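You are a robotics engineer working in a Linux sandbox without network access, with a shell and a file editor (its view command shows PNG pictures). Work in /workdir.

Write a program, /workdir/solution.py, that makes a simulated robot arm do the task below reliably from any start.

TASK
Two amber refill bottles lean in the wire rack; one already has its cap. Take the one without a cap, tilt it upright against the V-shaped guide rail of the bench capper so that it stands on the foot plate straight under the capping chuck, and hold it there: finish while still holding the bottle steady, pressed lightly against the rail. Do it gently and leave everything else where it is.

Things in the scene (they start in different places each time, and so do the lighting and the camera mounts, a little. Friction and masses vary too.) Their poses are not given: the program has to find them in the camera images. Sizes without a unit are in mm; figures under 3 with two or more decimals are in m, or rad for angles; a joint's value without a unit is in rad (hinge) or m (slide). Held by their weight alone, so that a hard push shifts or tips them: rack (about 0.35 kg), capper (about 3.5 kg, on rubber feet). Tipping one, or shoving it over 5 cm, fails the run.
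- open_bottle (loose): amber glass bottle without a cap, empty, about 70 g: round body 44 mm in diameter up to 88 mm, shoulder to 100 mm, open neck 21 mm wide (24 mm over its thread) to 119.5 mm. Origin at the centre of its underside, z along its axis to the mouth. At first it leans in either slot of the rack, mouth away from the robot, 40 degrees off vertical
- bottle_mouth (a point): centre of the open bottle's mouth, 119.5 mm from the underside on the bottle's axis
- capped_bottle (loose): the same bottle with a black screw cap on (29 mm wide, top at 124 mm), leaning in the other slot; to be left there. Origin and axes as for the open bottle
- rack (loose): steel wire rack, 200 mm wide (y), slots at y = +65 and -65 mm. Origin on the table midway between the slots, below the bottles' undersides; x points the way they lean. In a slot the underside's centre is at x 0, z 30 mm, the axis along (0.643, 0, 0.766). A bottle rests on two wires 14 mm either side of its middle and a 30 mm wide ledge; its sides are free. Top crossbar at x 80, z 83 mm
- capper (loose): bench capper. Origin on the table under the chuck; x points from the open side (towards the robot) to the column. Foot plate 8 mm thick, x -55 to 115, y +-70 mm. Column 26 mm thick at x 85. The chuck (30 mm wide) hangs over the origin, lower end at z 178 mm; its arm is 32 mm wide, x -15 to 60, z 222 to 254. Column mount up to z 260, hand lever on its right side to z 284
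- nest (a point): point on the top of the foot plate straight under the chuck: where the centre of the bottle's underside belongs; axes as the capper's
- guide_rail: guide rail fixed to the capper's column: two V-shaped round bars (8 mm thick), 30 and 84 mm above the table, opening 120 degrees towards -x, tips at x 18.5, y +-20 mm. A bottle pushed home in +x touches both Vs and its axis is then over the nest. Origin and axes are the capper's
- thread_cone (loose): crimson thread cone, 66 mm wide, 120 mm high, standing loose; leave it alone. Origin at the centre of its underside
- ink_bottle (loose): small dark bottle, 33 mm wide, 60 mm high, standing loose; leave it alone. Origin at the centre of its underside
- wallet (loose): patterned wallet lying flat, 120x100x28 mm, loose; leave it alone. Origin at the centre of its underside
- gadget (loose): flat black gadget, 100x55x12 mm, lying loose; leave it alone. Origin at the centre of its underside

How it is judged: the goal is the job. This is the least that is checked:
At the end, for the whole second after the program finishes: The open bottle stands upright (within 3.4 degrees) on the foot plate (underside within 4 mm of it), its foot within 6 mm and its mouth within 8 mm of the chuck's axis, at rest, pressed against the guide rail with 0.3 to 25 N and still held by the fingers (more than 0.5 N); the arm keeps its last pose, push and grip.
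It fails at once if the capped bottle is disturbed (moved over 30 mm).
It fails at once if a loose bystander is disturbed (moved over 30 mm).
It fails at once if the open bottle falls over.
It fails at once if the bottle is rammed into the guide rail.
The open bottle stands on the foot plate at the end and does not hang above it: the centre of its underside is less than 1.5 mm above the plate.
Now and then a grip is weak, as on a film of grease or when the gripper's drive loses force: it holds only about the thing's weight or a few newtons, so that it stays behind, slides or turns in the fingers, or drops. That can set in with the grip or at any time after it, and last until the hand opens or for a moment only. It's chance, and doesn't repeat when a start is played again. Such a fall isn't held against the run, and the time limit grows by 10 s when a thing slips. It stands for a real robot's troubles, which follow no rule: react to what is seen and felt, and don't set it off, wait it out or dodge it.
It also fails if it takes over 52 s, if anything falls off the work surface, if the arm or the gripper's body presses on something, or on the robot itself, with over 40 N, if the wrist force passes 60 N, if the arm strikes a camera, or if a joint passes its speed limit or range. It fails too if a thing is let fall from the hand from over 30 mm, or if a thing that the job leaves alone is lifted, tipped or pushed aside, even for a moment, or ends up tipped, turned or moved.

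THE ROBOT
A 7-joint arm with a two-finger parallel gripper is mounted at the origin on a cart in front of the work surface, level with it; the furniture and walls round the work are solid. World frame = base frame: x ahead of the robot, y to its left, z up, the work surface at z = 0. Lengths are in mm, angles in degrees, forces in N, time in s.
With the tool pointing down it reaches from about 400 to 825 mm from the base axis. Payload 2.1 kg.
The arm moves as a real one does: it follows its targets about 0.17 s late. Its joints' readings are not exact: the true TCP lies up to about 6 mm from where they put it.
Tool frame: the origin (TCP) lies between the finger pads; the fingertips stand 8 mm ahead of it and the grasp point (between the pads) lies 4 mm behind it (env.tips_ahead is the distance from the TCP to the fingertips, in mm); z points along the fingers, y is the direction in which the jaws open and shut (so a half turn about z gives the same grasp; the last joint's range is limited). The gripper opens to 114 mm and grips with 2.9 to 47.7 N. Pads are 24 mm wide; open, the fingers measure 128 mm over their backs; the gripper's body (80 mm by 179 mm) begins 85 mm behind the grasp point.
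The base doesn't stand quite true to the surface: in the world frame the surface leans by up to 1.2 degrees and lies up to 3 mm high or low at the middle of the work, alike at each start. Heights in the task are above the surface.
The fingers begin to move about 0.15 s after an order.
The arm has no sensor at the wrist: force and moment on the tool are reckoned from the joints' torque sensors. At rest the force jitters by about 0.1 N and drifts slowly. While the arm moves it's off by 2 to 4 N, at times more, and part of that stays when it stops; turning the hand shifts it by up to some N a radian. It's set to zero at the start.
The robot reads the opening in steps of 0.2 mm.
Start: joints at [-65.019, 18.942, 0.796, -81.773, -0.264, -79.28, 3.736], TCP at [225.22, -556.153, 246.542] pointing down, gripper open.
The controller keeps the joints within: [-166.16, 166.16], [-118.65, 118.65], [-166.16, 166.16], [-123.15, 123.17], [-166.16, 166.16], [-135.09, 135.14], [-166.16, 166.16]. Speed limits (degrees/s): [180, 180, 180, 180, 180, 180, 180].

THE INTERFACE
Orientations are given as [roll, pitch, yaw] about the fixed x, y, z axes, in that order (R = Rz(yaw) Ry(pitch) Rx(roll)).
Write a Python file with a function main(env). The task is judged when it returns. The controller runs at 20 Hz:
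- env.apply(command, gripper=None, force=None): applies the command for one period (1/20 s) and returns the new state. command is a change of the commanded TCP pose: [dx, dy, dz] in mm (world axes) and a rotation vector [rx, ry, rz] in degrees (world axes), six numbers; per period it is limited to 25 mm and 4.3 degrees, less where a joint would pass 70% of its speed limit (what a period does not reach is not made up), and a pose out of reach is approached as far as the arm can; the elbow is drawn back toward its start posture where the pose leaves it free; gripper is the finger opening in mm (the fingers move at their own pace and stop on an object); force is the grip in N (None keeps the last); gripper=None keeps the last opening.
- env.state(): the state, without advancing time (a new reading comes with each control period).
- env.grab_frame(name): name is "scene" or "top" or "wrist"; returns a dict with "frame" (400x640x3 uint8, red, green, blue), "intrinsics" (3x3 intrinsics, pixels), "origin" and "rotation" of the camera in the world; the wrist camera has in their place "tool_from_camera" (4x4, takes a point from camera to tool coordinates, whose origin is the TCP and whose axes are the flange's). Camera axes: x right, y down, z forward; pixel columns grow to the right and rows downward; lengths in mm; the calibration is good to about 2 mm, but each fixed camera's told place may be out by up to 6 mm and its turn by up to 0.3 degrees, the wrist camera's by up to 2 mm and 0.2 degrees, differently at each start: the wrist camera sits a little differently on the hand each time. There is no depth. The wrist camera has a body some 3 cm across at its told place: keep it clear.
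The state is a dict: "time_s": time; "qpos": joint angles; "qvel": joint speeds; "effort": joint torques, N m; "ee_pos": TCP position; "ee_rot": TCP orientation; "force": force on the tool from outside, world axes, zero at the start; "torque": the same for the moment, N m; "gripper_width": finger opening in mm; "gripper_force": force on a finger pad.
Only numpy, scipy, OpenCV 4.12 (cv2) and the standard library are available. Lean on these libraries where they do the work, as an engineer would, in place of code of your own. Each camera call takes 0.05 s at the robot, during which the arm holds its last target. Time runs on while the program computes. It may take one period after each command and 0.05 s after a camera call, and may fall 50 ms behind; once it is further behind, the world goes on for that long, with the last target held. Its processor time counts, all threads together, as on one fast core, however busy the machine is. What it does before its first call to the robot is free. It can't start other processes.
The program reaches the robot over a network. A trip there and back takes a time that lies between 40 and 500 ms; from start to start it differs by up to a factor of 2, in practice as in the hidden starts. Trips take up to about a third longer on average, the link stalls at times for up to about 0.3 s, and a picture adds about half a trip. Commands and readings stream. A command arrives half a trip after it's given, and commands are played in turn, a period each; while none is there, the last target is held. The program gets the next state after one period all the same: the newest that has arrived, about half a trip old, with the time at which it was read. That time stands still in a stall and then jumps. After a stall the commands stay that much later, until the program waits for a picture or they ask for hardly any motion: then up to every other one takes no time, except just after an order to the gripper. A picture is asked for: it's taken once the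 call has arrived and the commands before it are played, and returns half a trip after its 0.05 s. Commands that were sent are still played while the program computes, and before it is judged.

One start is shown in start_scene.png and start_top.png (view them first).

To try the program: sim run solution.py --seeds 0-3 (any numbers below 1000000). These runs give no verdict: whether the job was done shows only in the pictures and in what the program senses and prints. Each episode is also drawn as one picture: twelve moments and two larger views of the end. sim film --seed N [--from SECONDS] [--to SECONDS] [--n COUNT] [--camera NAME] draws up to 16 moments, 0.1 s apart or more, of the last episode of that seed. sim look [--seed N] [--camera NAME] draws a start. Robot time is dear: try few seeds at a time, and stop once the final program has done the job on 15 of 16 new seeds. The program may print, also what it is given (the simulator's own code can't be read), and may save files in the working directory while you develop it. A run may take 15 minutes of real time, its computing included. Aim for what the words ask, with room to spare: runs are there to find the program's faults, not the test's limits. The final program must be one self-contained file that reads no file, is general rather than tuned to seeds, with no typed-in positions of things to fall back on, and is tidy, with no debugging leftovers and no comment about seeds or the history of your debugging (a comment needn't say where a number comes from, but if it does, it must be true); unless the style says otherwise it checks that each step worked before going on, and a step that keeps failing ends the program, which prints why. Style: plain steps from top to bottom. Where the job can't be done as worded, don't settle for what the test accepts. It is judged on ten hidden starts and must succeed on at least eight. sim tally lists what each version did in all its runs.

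View /workdir/start_scene.png

View /workdir/start_top.png

```bash
cd /workdir; ls -la; sim --help; sim run --help; sim film --help; sim look --help; nproc; python3 -c "import cv2,scipy,numpy;print(cv2.__version__,scipy.__version__,numpy.__version__)"
```

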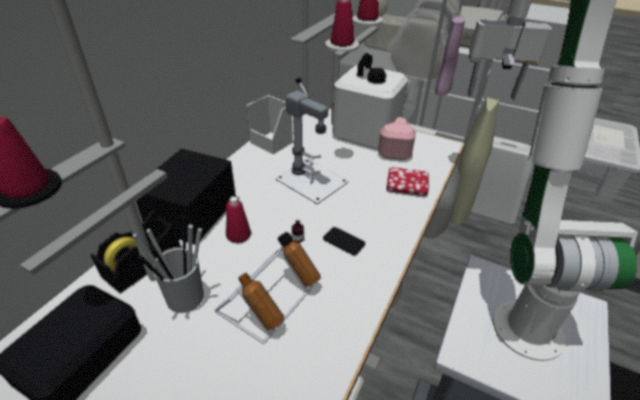

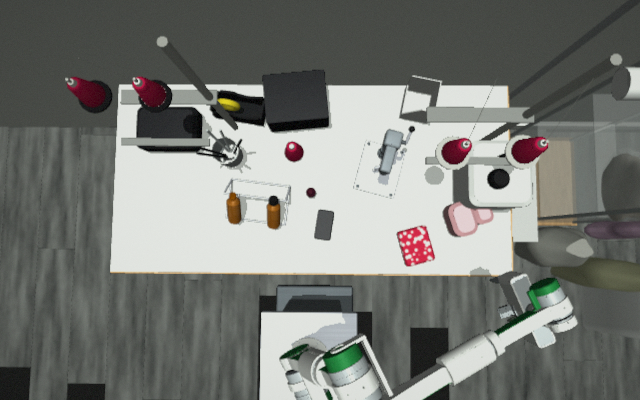

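```text
total 764
drwxr-xr-x  3 agent agent   4096 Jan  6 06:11 .
drwxr-xr-x 23 root  root    4096 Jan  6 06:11 ..
drwxr-xr-x  2 agent agent   4096 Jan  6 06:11 pics
-rw-r--r--  1 agent agent 397901 Jan  1  1970 start_scene.png
-rw-r--r--  1 agent agent 365967 Jan  1  1970 start_top.png
usage: sim [-h] {run,look,film,tally} ...

positional arguments:
  {run,look,film,tally}

options:
  -h, --help            show this help message and exit
usage: sim run [-h] [--seeds SEEDS] [--film] program

positional arguments:
  program

options:
  -h, --help     show this help message and exit
  --seeds SEEDS
  --film
usage: sim film [-h] [--seed SEED] [--from START] [--to STOP] [--n N]
                [--camera CAMERA]

options:
  -h, --help       show this help message and exit
  --seed SEED
  --from START
  --to STOP
  --n N
  --camera CAMERA
usage: sim look [-h] [--seed SEED] [--camera CAMERA]

options:
  -h, --help       show this help message and exit
  --seed SEED
  --camera CAMERA
4
4.12.0 1.16.1 2.3.5
```

```bash
cd /workdir; for s in 0 1 2 3 4 5; do sim look --seed $s --camera top; done; sim look --seed 0 --camera wrist; sim look --seed 0; ls -la pics; sim tally
```

```text
picture: /workdir/pics/look_1.png
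picture: /workdir/pics/look_2.png
picture: /workdir/pics/look_3.png
picture: /workdir/pics/look_4.png
picture: /workdir/pics/look_5.png
picture: /workdir/pics/look_6.png
picture: /workdir/pics/look_7.png
picture: /workdir/pics/look_8.png
total 2856
drwxr-xr-x 2 agent agent   4096 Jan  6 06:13 .
drwxr-xr-x 3 agent agent   4096 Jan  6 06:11 ..
-rw-r--r-- 1 agent agent 360524 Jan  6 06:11 look_1.png
-rw-r--r-- 1 agent agent 368282 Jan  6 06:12 look_2.png
-rw-r--r-- 1 agent agent 368771 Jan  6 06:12 look_3.png
-rw-r--r-- 1 agent agent 364952 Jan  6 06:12 look_4.png
-rw-r--r-- 1 agent agent 365158 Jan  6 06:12 look_5.png
-rw-r--r-- 1 agent agent 367812 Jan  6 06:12 look_6.png
-rw-r--r-- 1 agent agent 324862 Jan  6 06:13 look_7.png
-rw-r--r-- 1 agent agent 374708 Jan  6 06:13 look_8.png
no runs yet
```

```bash
cd /workdir; python3 -c "
import cv2,numpy as np
im=[cv2.imread(f'pics/look_{i}.png') for i in range(1,9)]
print([i.shape for i in im])
cv2.imwrite('m.png',np.vstack([np.hstack(im[i:i+2]) for i in range(0,8,2)]))"
```

View /workdir/m.png

```text
[(400, 640, 3), (400, 640, 3), (400, 640, 3), (400, 640, 3), (400, 640, 3), (400, 640, 3), (400, 640, 3), (400, 640, 3)]
```

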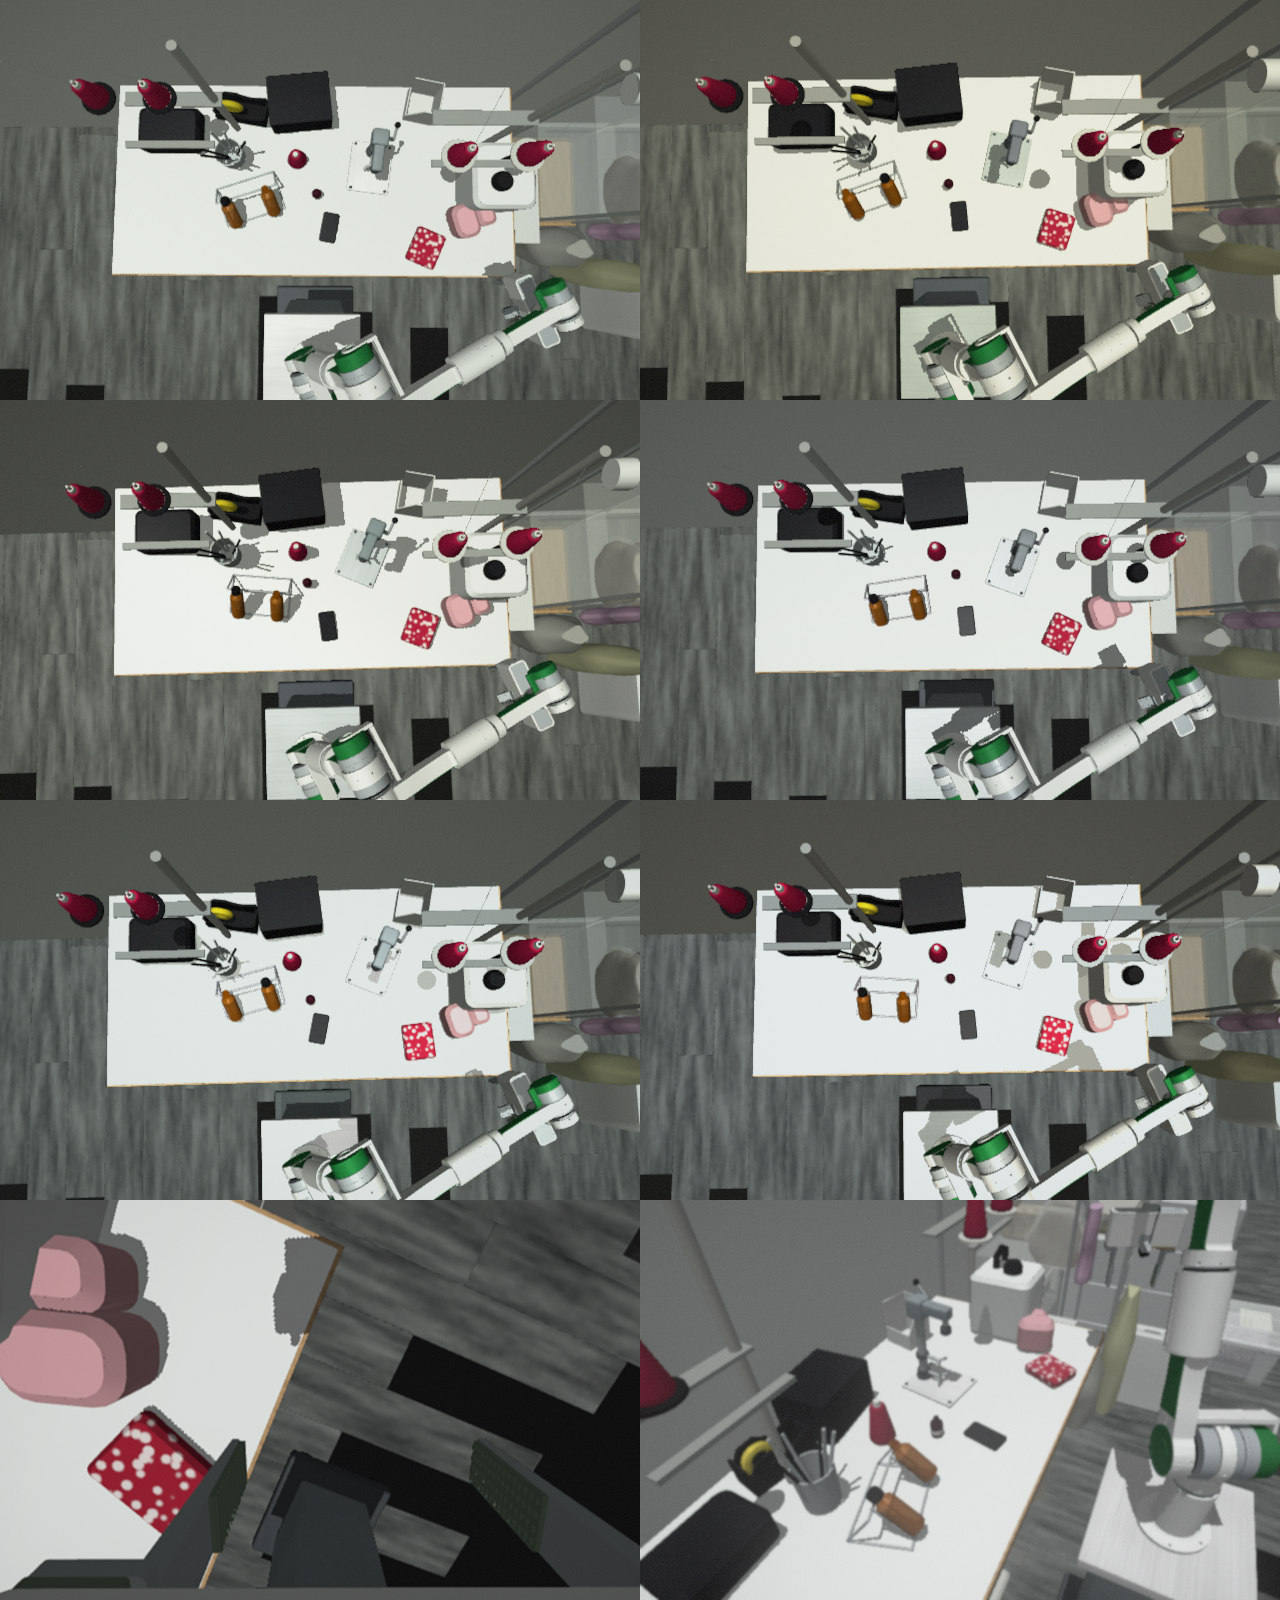

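```bash
cd /workdir; mkdir -p dev data; cat > dev/probe0.py <<'E'
import numpy as np, pickle
def main(env):
    np.set_printoptions(precision=3,suppress=True)
    print(env.state(), env.tips_ahead, [a for a in dir(env) if not a.startswith('_')])
    out={}
    for n in ('top','scene','wrist'):
        f=env.grab_frame(n); out[n]=f
        print(n,{k:v for k,v in f.items() if k!='frame'}, env.state()['time_s'])
    for i in range(6):
        s=env.apply([0]*6); print(s['time_s'],s['force'])
    pickle.dump(out,open('data/p0.pkl','wb'))
E
time sim run dev/probe0.py --seeds 0; ls data pics
```

```text
seed 0: ran (1.97 s)
  peaks (forces smoothed over 0.04 s; joint_speed as a share of its limit): {'wrist_N': 0.21, 'joint_speed': 0.0}
  printed:
    {'time_s': 0.0, 'qpos': array([-65.099,  19.179,   0.988, -82.017,  -0.266, -79.279,   3.802]), 'qvel': array([-0.315,  0.122, -0.218, -0.199,  0.045,  0.206, -0.076]), 'effort': array([  0.172, -19.425,  -0.892,  10.031,  -0.52 ,  -0.292,   0.027]), 'ee_pos': array([ 225.534, -554.48 ,  242.081]), 'ee_rot': array([-179.968,    0.475,  -67.916]), 'force': array([0., 0., 0.]), 'torque': array([-0.002, -0.001, -0.003]), 'gripper_force': 0.0, 'gripper_width': 113.62799999999999} 8.0 ['Unreachable', 'apply', 'grab_frame', 'state', 'tips_ahead']
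    top {'intrinsics': array([[474.358,   0.   , 322.715],
           [  0.   , 474.358, 194.117],
           [  0.   ,   0.   ,   1.   ]]), 'origin': array([ 416.402,  -16.281, 1605.158]), 'rotation': array([-175.153,   -0.623,  -89.847])} 0.1
    scene {'intrinsics': array([[416.922,   0.   , 316.432],
           [  0.   , 416.922, 197.022],
           [  0.   ,   0.   ,   1.   ]]), 'origin': array([152.215, 622.178, 744.977]), 'rotation': array([-129.996,    0.97 , -153.167])} 0.2167
    wrist {'intrinsics': array([[375.944,   0.   , 313.57 ],
           [  0.   , 375.944, 203.985],
           [  0.   ,   0.   ,   1.   ]]), 'tool_from_camera': array([[   0.   ,   -0.968,   -0.251,   74.73 ],
           [   1.   ,    0.   ,    0.001,  -21.688],
           [  -0.001,   -0.251,    0.968, -170.591],
           [   0.   ,    0.   ,    0.   ,    1.   ]])} 0.3333
    0.3833 [-0.327 -0.796 -0.187]
    0.4333 [-0.323 -0.789 -0.26 ]
    0.4833 [-0.332 -1.026 -0.544]
    0.5333 [-0.417 -0.695 -0.289]
    0.5833 [-0.489 -0.734 -0.592]
    0.6333 [-0.306 -0.909 -0.521]
seed 0 drawn, picture: /workdir/pics/film_1_0.png
1 run
data:
p0.pkl

pics:
film_1_0.png
look_1.png
look_2.png
look_3.png
look_4.png
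look_5.png
look_6.png
look_7.png
look_8.png

real	0m39.403s
user	0m0.132s
sys	0m0.040s
```

```bash
cd /workdir; cat > dev/u.py <<'E'
import numpy as np, cv2, pickle
from scipy.spatial.transform import Rotation as Rot
np.set_printoptions(precision=3,suppress=True,linewidth=160)
def RR(e): return Rot.from_euler('xyz',e,degrees=True).as_matrix()
E
python3 -c "
from dev.u import *
d=pickle.load(open('data/p0.pkl','rb'))
f=d['top'];R=RR(f['rotation']);o=f['origin'];K=f['intrinsics']
def bp(u,v,z):
    r=R@np.linalg.solve(K,[u,v,1]);return o+r*(z-o[2])/r[2]
for n,p in dict(b1=(232,212,70),b2=(271,202,70),c1=(347,188,8),c2=(387,194,8),c3=(353,141,8),cone=(297,159,60),ink=(317,194,30),gad=(329,227,10),wal=(425,247,20),pen=(235,155,100),e1=(113,273,0),e2=(515,277,0),e3=(510,88,0),pink=(465,220,60),box=(500,190,200),hang=(460,153,400)).items(): print(n,bp(*p))
a=cv2.resize(f['frame'][90:260,190:450,::-1],None,fx=4,fy=4,interpolation=cv2.INTER_CUBIC)
b=cv2.resize(d['scene']['frame'][70:360,170:430,::-1],None,fx=4,fy=4,interpolation=cv2.INTER_CUBIC)
cv2.imwrite('m.png',np.vstack([a,b]))
"
```

View /workdir/m.png

View /workdir/pics/film_1_0.png

```text
b1 [487.585 260.344  70.   ]
b2 [520.393 134.861  70.   ]
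c1 [ 572.957 -115.43     8.   ]
c2 [ 553.06  -250.853    8.   ]
c3 [ 734.248 -136.195    8.   ]
cone [663.045  52.137  60.   ]
ink [550.34  -13.999  30.   ]
gad [441.044 -54.645  10.   ]
wal [ 375.342 -374.274   20.   ]
pen [668.717 248.785 100.   ]
e1 [286.185 664.977   0.   ]
e2 [ 275.288 -680.464    0.   ]
e3 [ 925.202 -683.627    0.   ]
pink [ 464.331 -497.513   60.   ]
box [ 549.838 -560.855  200.   ]
hang [ 626.236 -382.62   400.   ]
```

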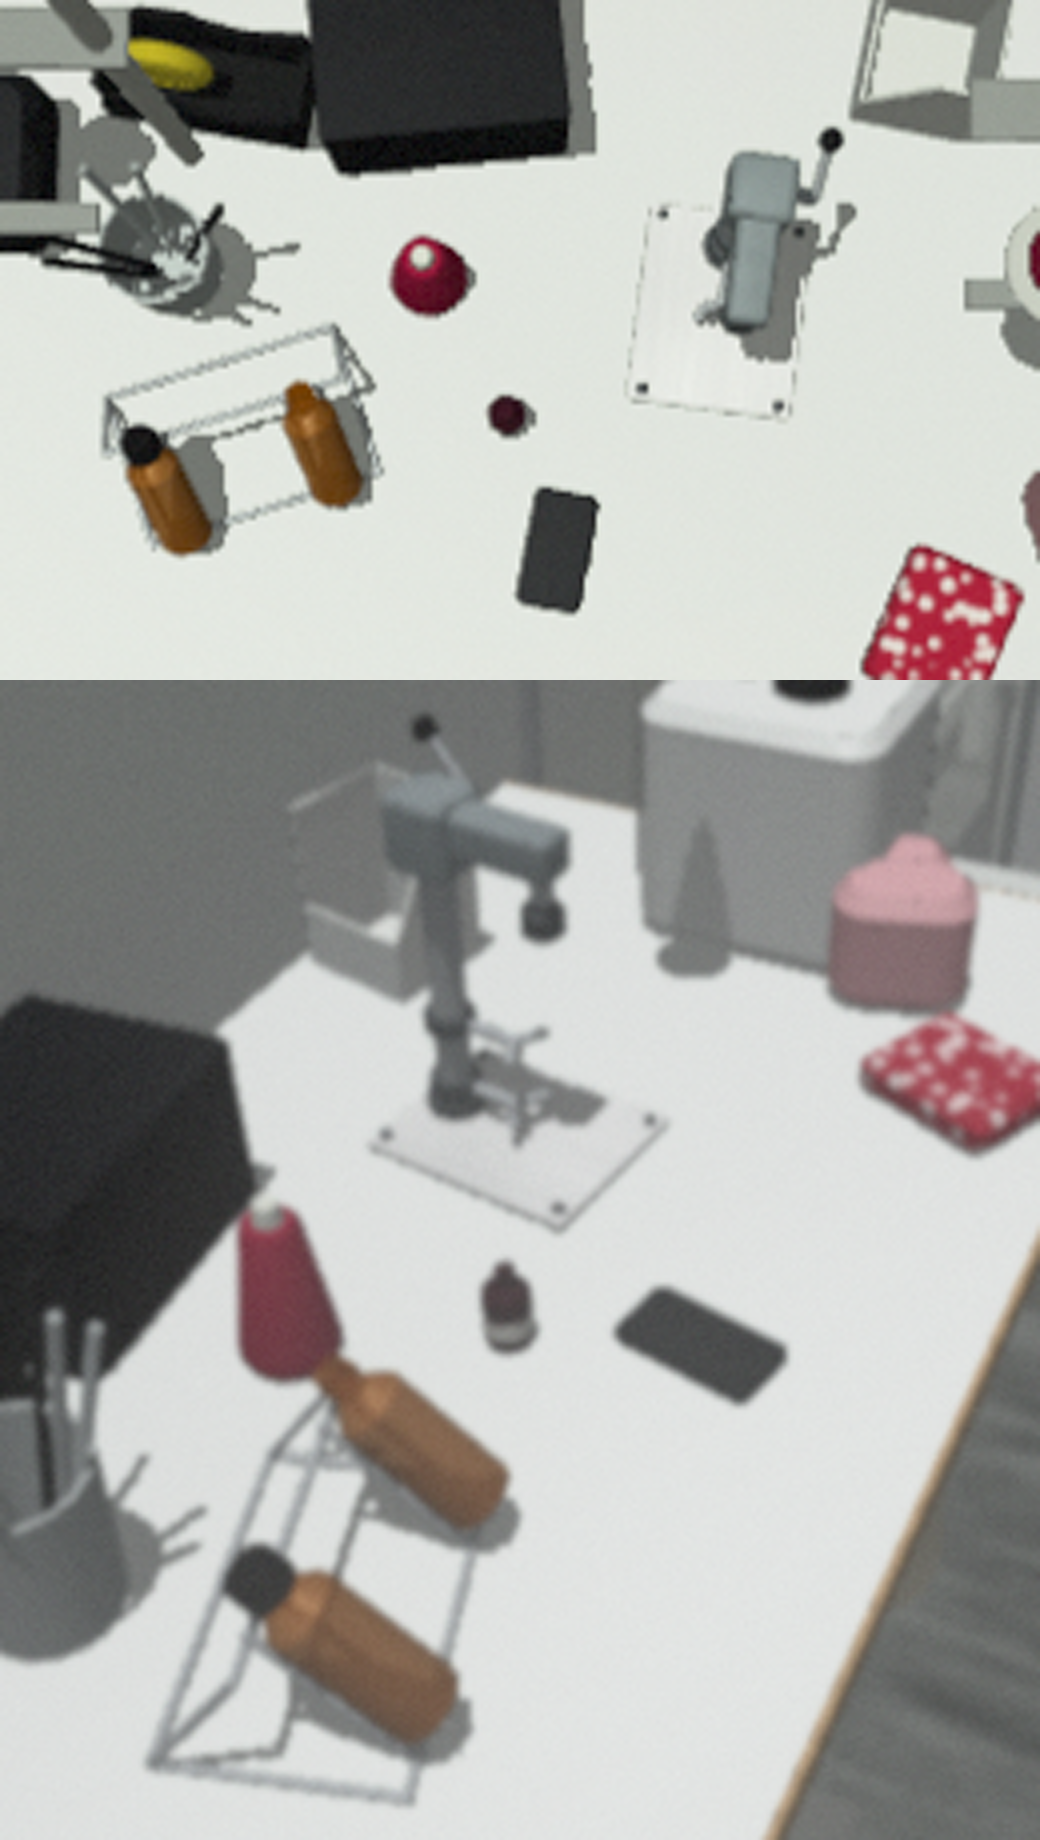

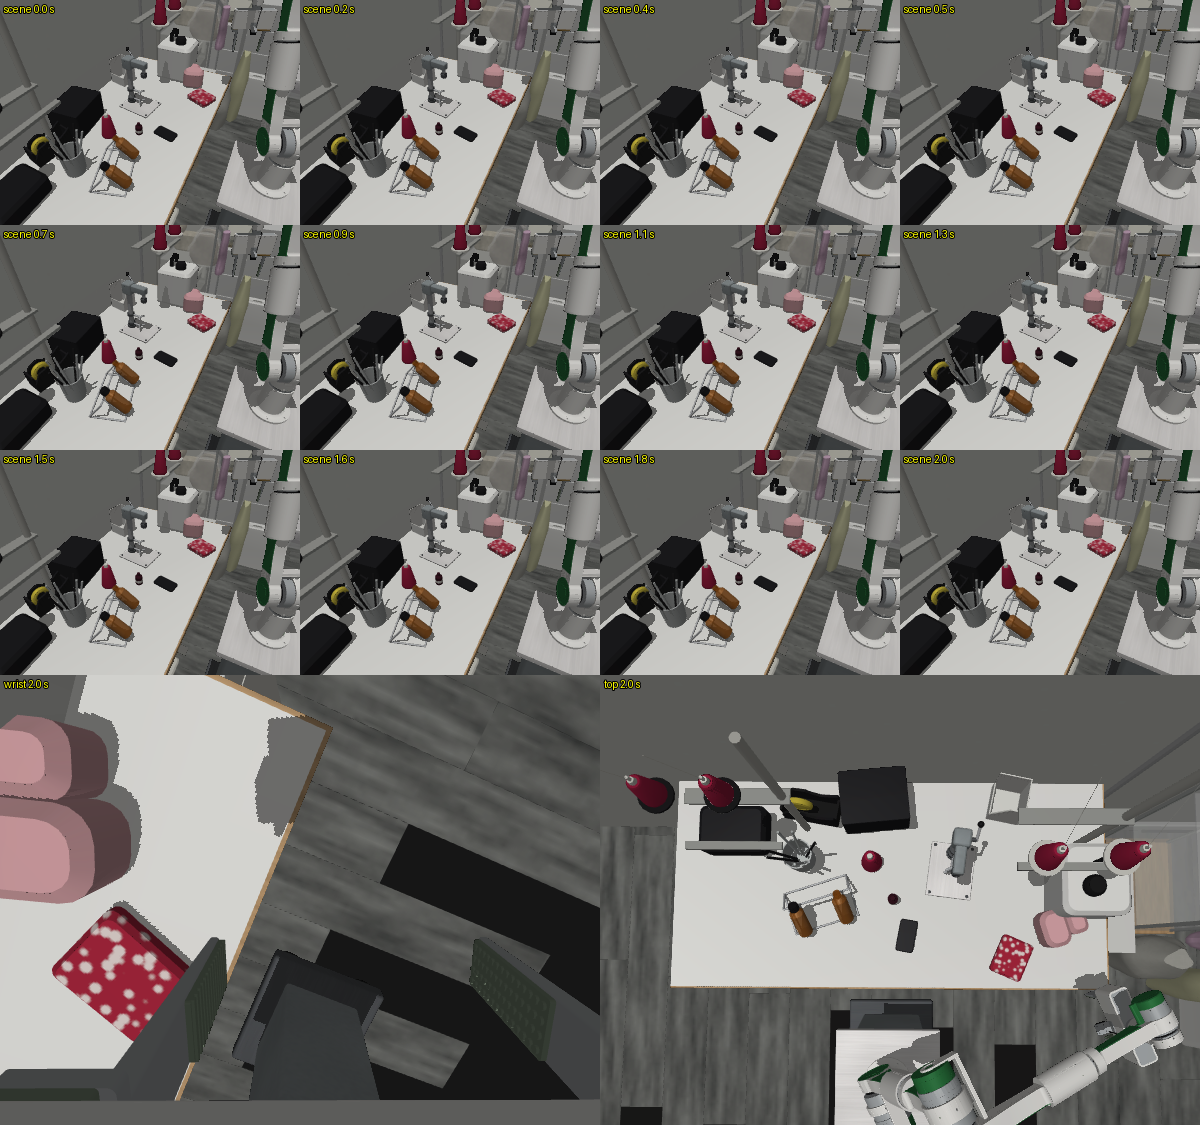

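```bash
cd /workdir; cat > dev/probe1.py <<'E'
import numpy as np, pickle
from scipy.spatial.transform import Rotation as Rot
def RR(e): return Rot.from_euler('xyz',e,degrees=True)
def tool(az,pitch): return Rot.from_euler('z',az,degrees=True)*Rot.from_euler('y',-(90-pitch),degrees=True)*Rot.from_euler('x',180,degrees=True)
def main(env):
    np.set_printoptions(precision=2,suppress=True)
    log=[];frames=[]
    s=env.state(); cur=[s['ee_pos'].copy(),RR(s['ee_rot'])]
    def step(c):
        s=env.apply(c); log.append((cur[0].copy(),cur[1].as_rotvec(),s)); return s
    def move(p,R,T):
        p0,R0=cur; n=int(T*20); rv=(R*R0.inv()).as_rotvec(); p=np.array(p,float)
        for i in range(1,n+1):
            t=i/n; a=t**3*(10-15*t+6*t*t)
            pn=p0+a*(p-p0); Rn=Rot.from_rotvec(a*rv)*R0
            c=np.r_[pn-cur[0],(Rn*cur[1].inv()).as_rotvec(degrees=True)]
            cur[0],cur[1]=pn,Rn; step(c)
    def look(tag,names=('wrist',)):
        for i in range(14): s=step(np.zeros(6))
        for n in names:
            f=env.grab_frame(n); frames.append((tag,n,f,env.state()))
        print(tag,s['time_s'],s['qpos'],s['ee_pos']-cur[0],(RR(s['ee_rot'])*cur[1].inv()).as_rotvec(degrees=True),s['force'])
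    look('start',('top','scene'))
    move([380,-330,250],tool(-41,90),1.6); look('a')
    move([480,-150,220],tool(-17,70),1.6); look('b')
    move([520,-160,160],tool(-17,50),1.2); look('c')
    move([470,130,200],tool(15,85),2); look('d')
    move([490,125,150],tool(18,75),1.2); look('e',('wrist','scene'))
    move([450,260,200],tool(5,70),1.6); look('f')
    move([480,-150,200],tool(-17,70),2); look('g')
    move([520,-160,130],tool(-17,40),2); look('h',('wrist','scene','top'))
    move([530,-165,100],tool(-17,30),1.5); look('i',('wrist','scene','top'))
    move([530,-165,100],tool(-10,30),1.5); look('j',('wrist',))
    pickle.dump((log,frames),open('data/p1.pkl','wb'))
E
time sim run dev/probe1.py --seeds 0
```

```text
seed 0: ran (27.18 s)
  peaks (forces smoothed over 0.04 s; joint_speed as a share of its limit): {'wrist_N': 0.91, 'joint_speed': 0.68}
  printed:
    start 0.6833 [-65.11  19.18   0.99 -82.02  -0.26 -79.28   3.8 ] [-0.13 -0.03 -0.04] [ 0.01  0.   -0.01] [-0.34 -0.94 -0.33]
    a 3.2167 [-42.49   6.22   6.03 -96.45  -0.77 -76.94   4.86] [-2.06 -1.97  4.22] [-0.33 -0.28 -0.18] [-3.46 -0.31 -0.74]
    b 5.6333 [ -18.51   -5.7     5.81 -115.56   -1.33  -49.85    5.2 ] [-2.1  -2.15  3.1 ] [-0.12 -0.31 -0.16] [-7.48 -2.28 -3.28]
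    c 7.65 [  48.21    2.89  -56.18 -123.09  -10.22  -19.4    18.7 ] [-8.26  0.74 14.27] [ 1.25  3.14 -0.21] [-4.4  -2.11 -5.34]
    d 10.4667 [ 43.71   9.55 -25.9  -99.54   4.44 -70.21   2.04] [-7.43  1.1  14.66] [-0.73  3.23 -0.3 ] [-9.92 -5.72 -0.71]
    e 12.4833 [  36.38    5.85  -18.2  -110.56    2.34  -52.28   -0.55] [-8.24  1.26 14.13] [-0.88  3.27 -0.22] [-9.9  -5.97 -1.9 ]
    f 15.0167 [  48.16    1.54   -7.49 -109.65  -11.33  -55.68   41.42] [-7.82  0.34 14.02] [-0.09  3.39 -0.37] [-9.51 -5.09 -3.49]
    g 17.8333 [  18.09    1.03  -29.56 -109.44   -1.23  -52.97    6.36] [-6.26  1.62 15.34] [ 1.11  3.04 -0.12] [-8.15 -0.52 -3.24]
    h 20.65 [  60.01   20.63  -77.13 -123.14   54.96  -19.43  -39.37] [-21.38   8.21  16.95] [ 4.13 10.48  0.16] [-4.58 -1.91 -5.49]
    i 23.2 [  47.78   37.99  -78.71 -123.12  103.96  -33.49  -82.78] [11.04 -2.93 34.26] [ 4.77 12.59  0.26] [-5.5  -2.64 -5.84]
    j 25.7417 [  41.74   35.43  -76.46 -122.63  103.15  -39.54  -91.66] [10.94 -2.93 34.13] [ 3.21 13.09  0.25] [-5.85 -2.94 -6.01]
seed 0 drawn, picture: /workdir/pics/film_2_0.png
1 run

real	2m35.136s
user	0m0.158s
sys	0m0.029s
```

View /workdir/pics/film_2_0.png

```bash
cd /workdir; python3 -c "
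from dev.u import *
log,fr=pickle.load(open('data/p1.pkl','rb'))
im=[f[2]['frame'][:,:,::-1] for f in fr if f[1]=='wrist']
cv2.imwrite('m.png',np.vstack([np.hstack(im[i:i+2]) for i in range(0,10,2)]))
"
cat > dev/fitkin.py <<'E'
from dev.u import *
from scipy.optimize import least_squares
log,fr=pickle.load(open('data/p1.pkl','rb'))
Q=np.radians([l[2]['qpos'] for l in log]);P=np.array([l[2]['ee_pos'] for l in log]);Rm=Rot.from_euler('xyz',[l[2]['ee_rot'] for l in log],degrees=True)
import itertools
ax=np.array([[0,0,1],[0,1,0],[0,0,1],[0,1,0],[0,0,1],[0,1,0],[0,0,1]],float)
best=[]
for sg in itertools.product([1,-1],repeat=7):
    R=Rot.identity(len(Q))
    for i in range(7): R=R*Rot.from_rotvec(np.outer(Q[:,i],ax[i]*sg[i]))
    D=R.inv()*Rm; m=D.mean(); best.append((np.degrees((D*m.inv()).magnitude()).mean(),sg,m.as_euler('xyz',degrees=True)))
best.sort(key=lambda b:b[0]); print(best[:4])
sg=best[0][1]
R=Rot.identity(len(Q));A=[np.tile(np.eye(3),(len(Q),1,1))]
for i in range(7):
    R=R*Rot.from_rotvec(np.outer(Q[:,i],ax[i]*sg[i])); A.append(R.as_matrix())
cols=[(0,2),(1,0),(1,1),(2,0),(2,2),(3,0),(3,1),(4,0),(4,2),(5,0),(5,1),(6,0),(6,2),(7,0),(7,1)]
M=np.stack([A[i][:,:,j].ravel() for i,j in cols],1)
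x,res,_,sv=np.linalg.lstsq(M,P.ravel(),rcond=None)
for c,v in zip(cols,x): print(c,round(v,2))
print(np.abs(M@x-P.ravel()).max(),np.std(M@x-P.ravel()),sv)
E
python3 -m dev.fitkin
```

View /workdir/m.png

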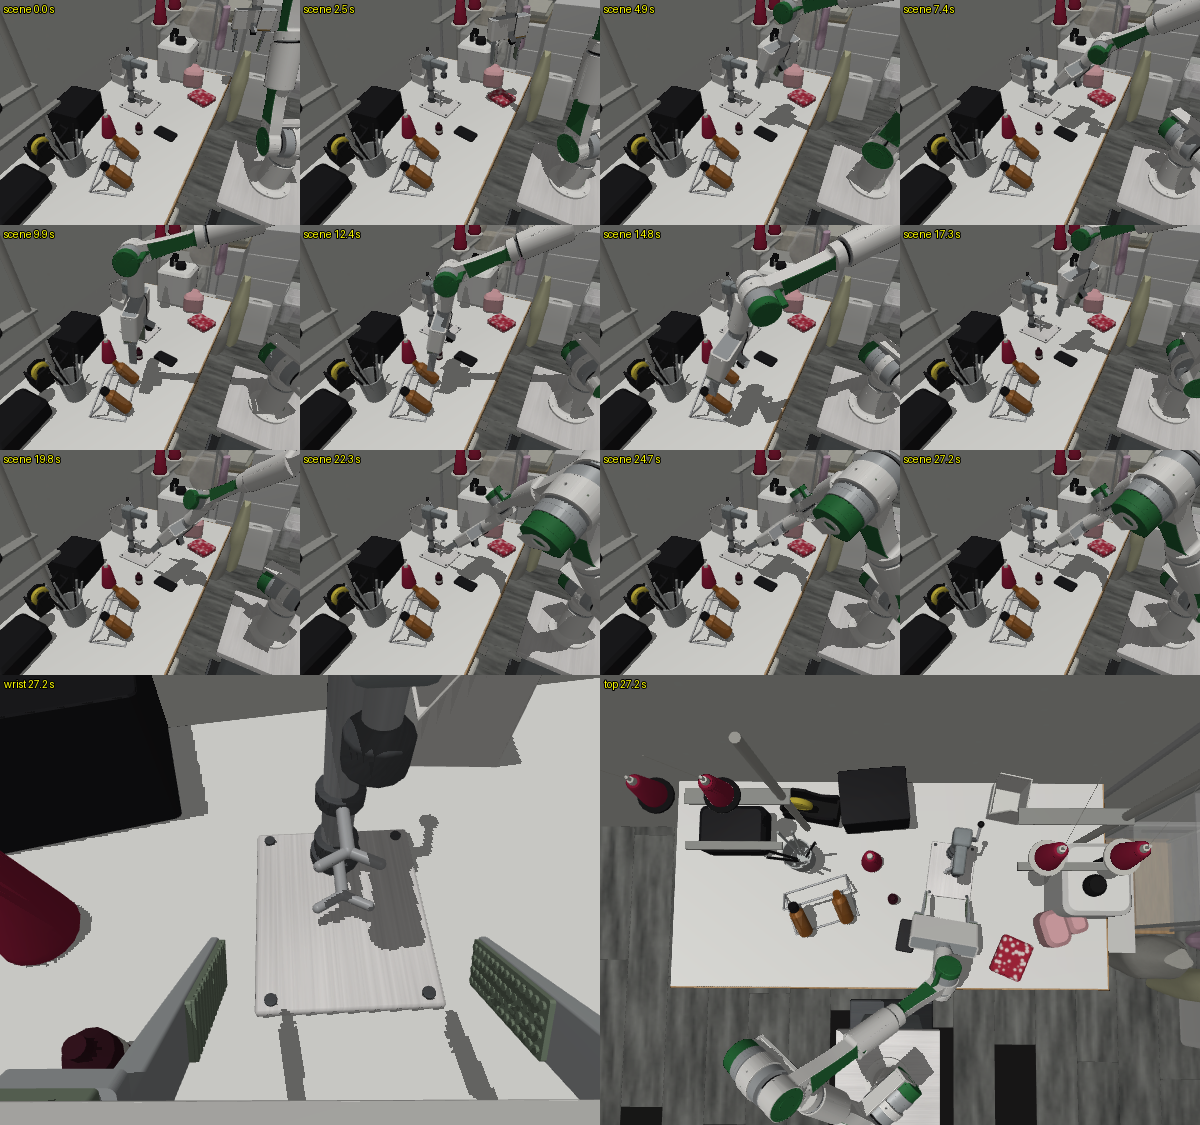

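```text
[(np.float64(2.5487299192330537e-14), (1, 1, 1, -1, 1, -1, 1), array([  0.,   0., 180.])), (np.float64(23.001761939891917), (1, -1, 1, -1, -1, -1, -1), array([   0.035,   -8.105, -171.099])), (np.float64(23.63559124813493), (1, 1, 1, 1, -1, -1, -1), array([166.935,  38.736, -10.578])), (np.float64(23.7751456843361), (1, -1, 1, -1, 1, -1, 1), array([ -9.46 , -11.451, 172.486]))]
(0, 2) 213.64
(1, 0) -0.0
(1, 1) 66.44
(2, 0) 0.0
(2, 2) 475.03
(3, 0) -0.0
(3, 1) -67.32
(4, 0) 0.0
(4, 2) 451.52
(5, 0) -0.0
(5, 1) -36.06
(6, 0) 0.0
(6, 2) 332.17
(7, 0) 0.0
(7, 1) -0.0
1.2505552149377763e-12 2.8103569213188995e-13 [50.139 45.979 41.685 18.411 15.861 10.402  6.251  5.402  4.292  3.053  2.146  1.694  1.087  0.759  0.64 ]
```

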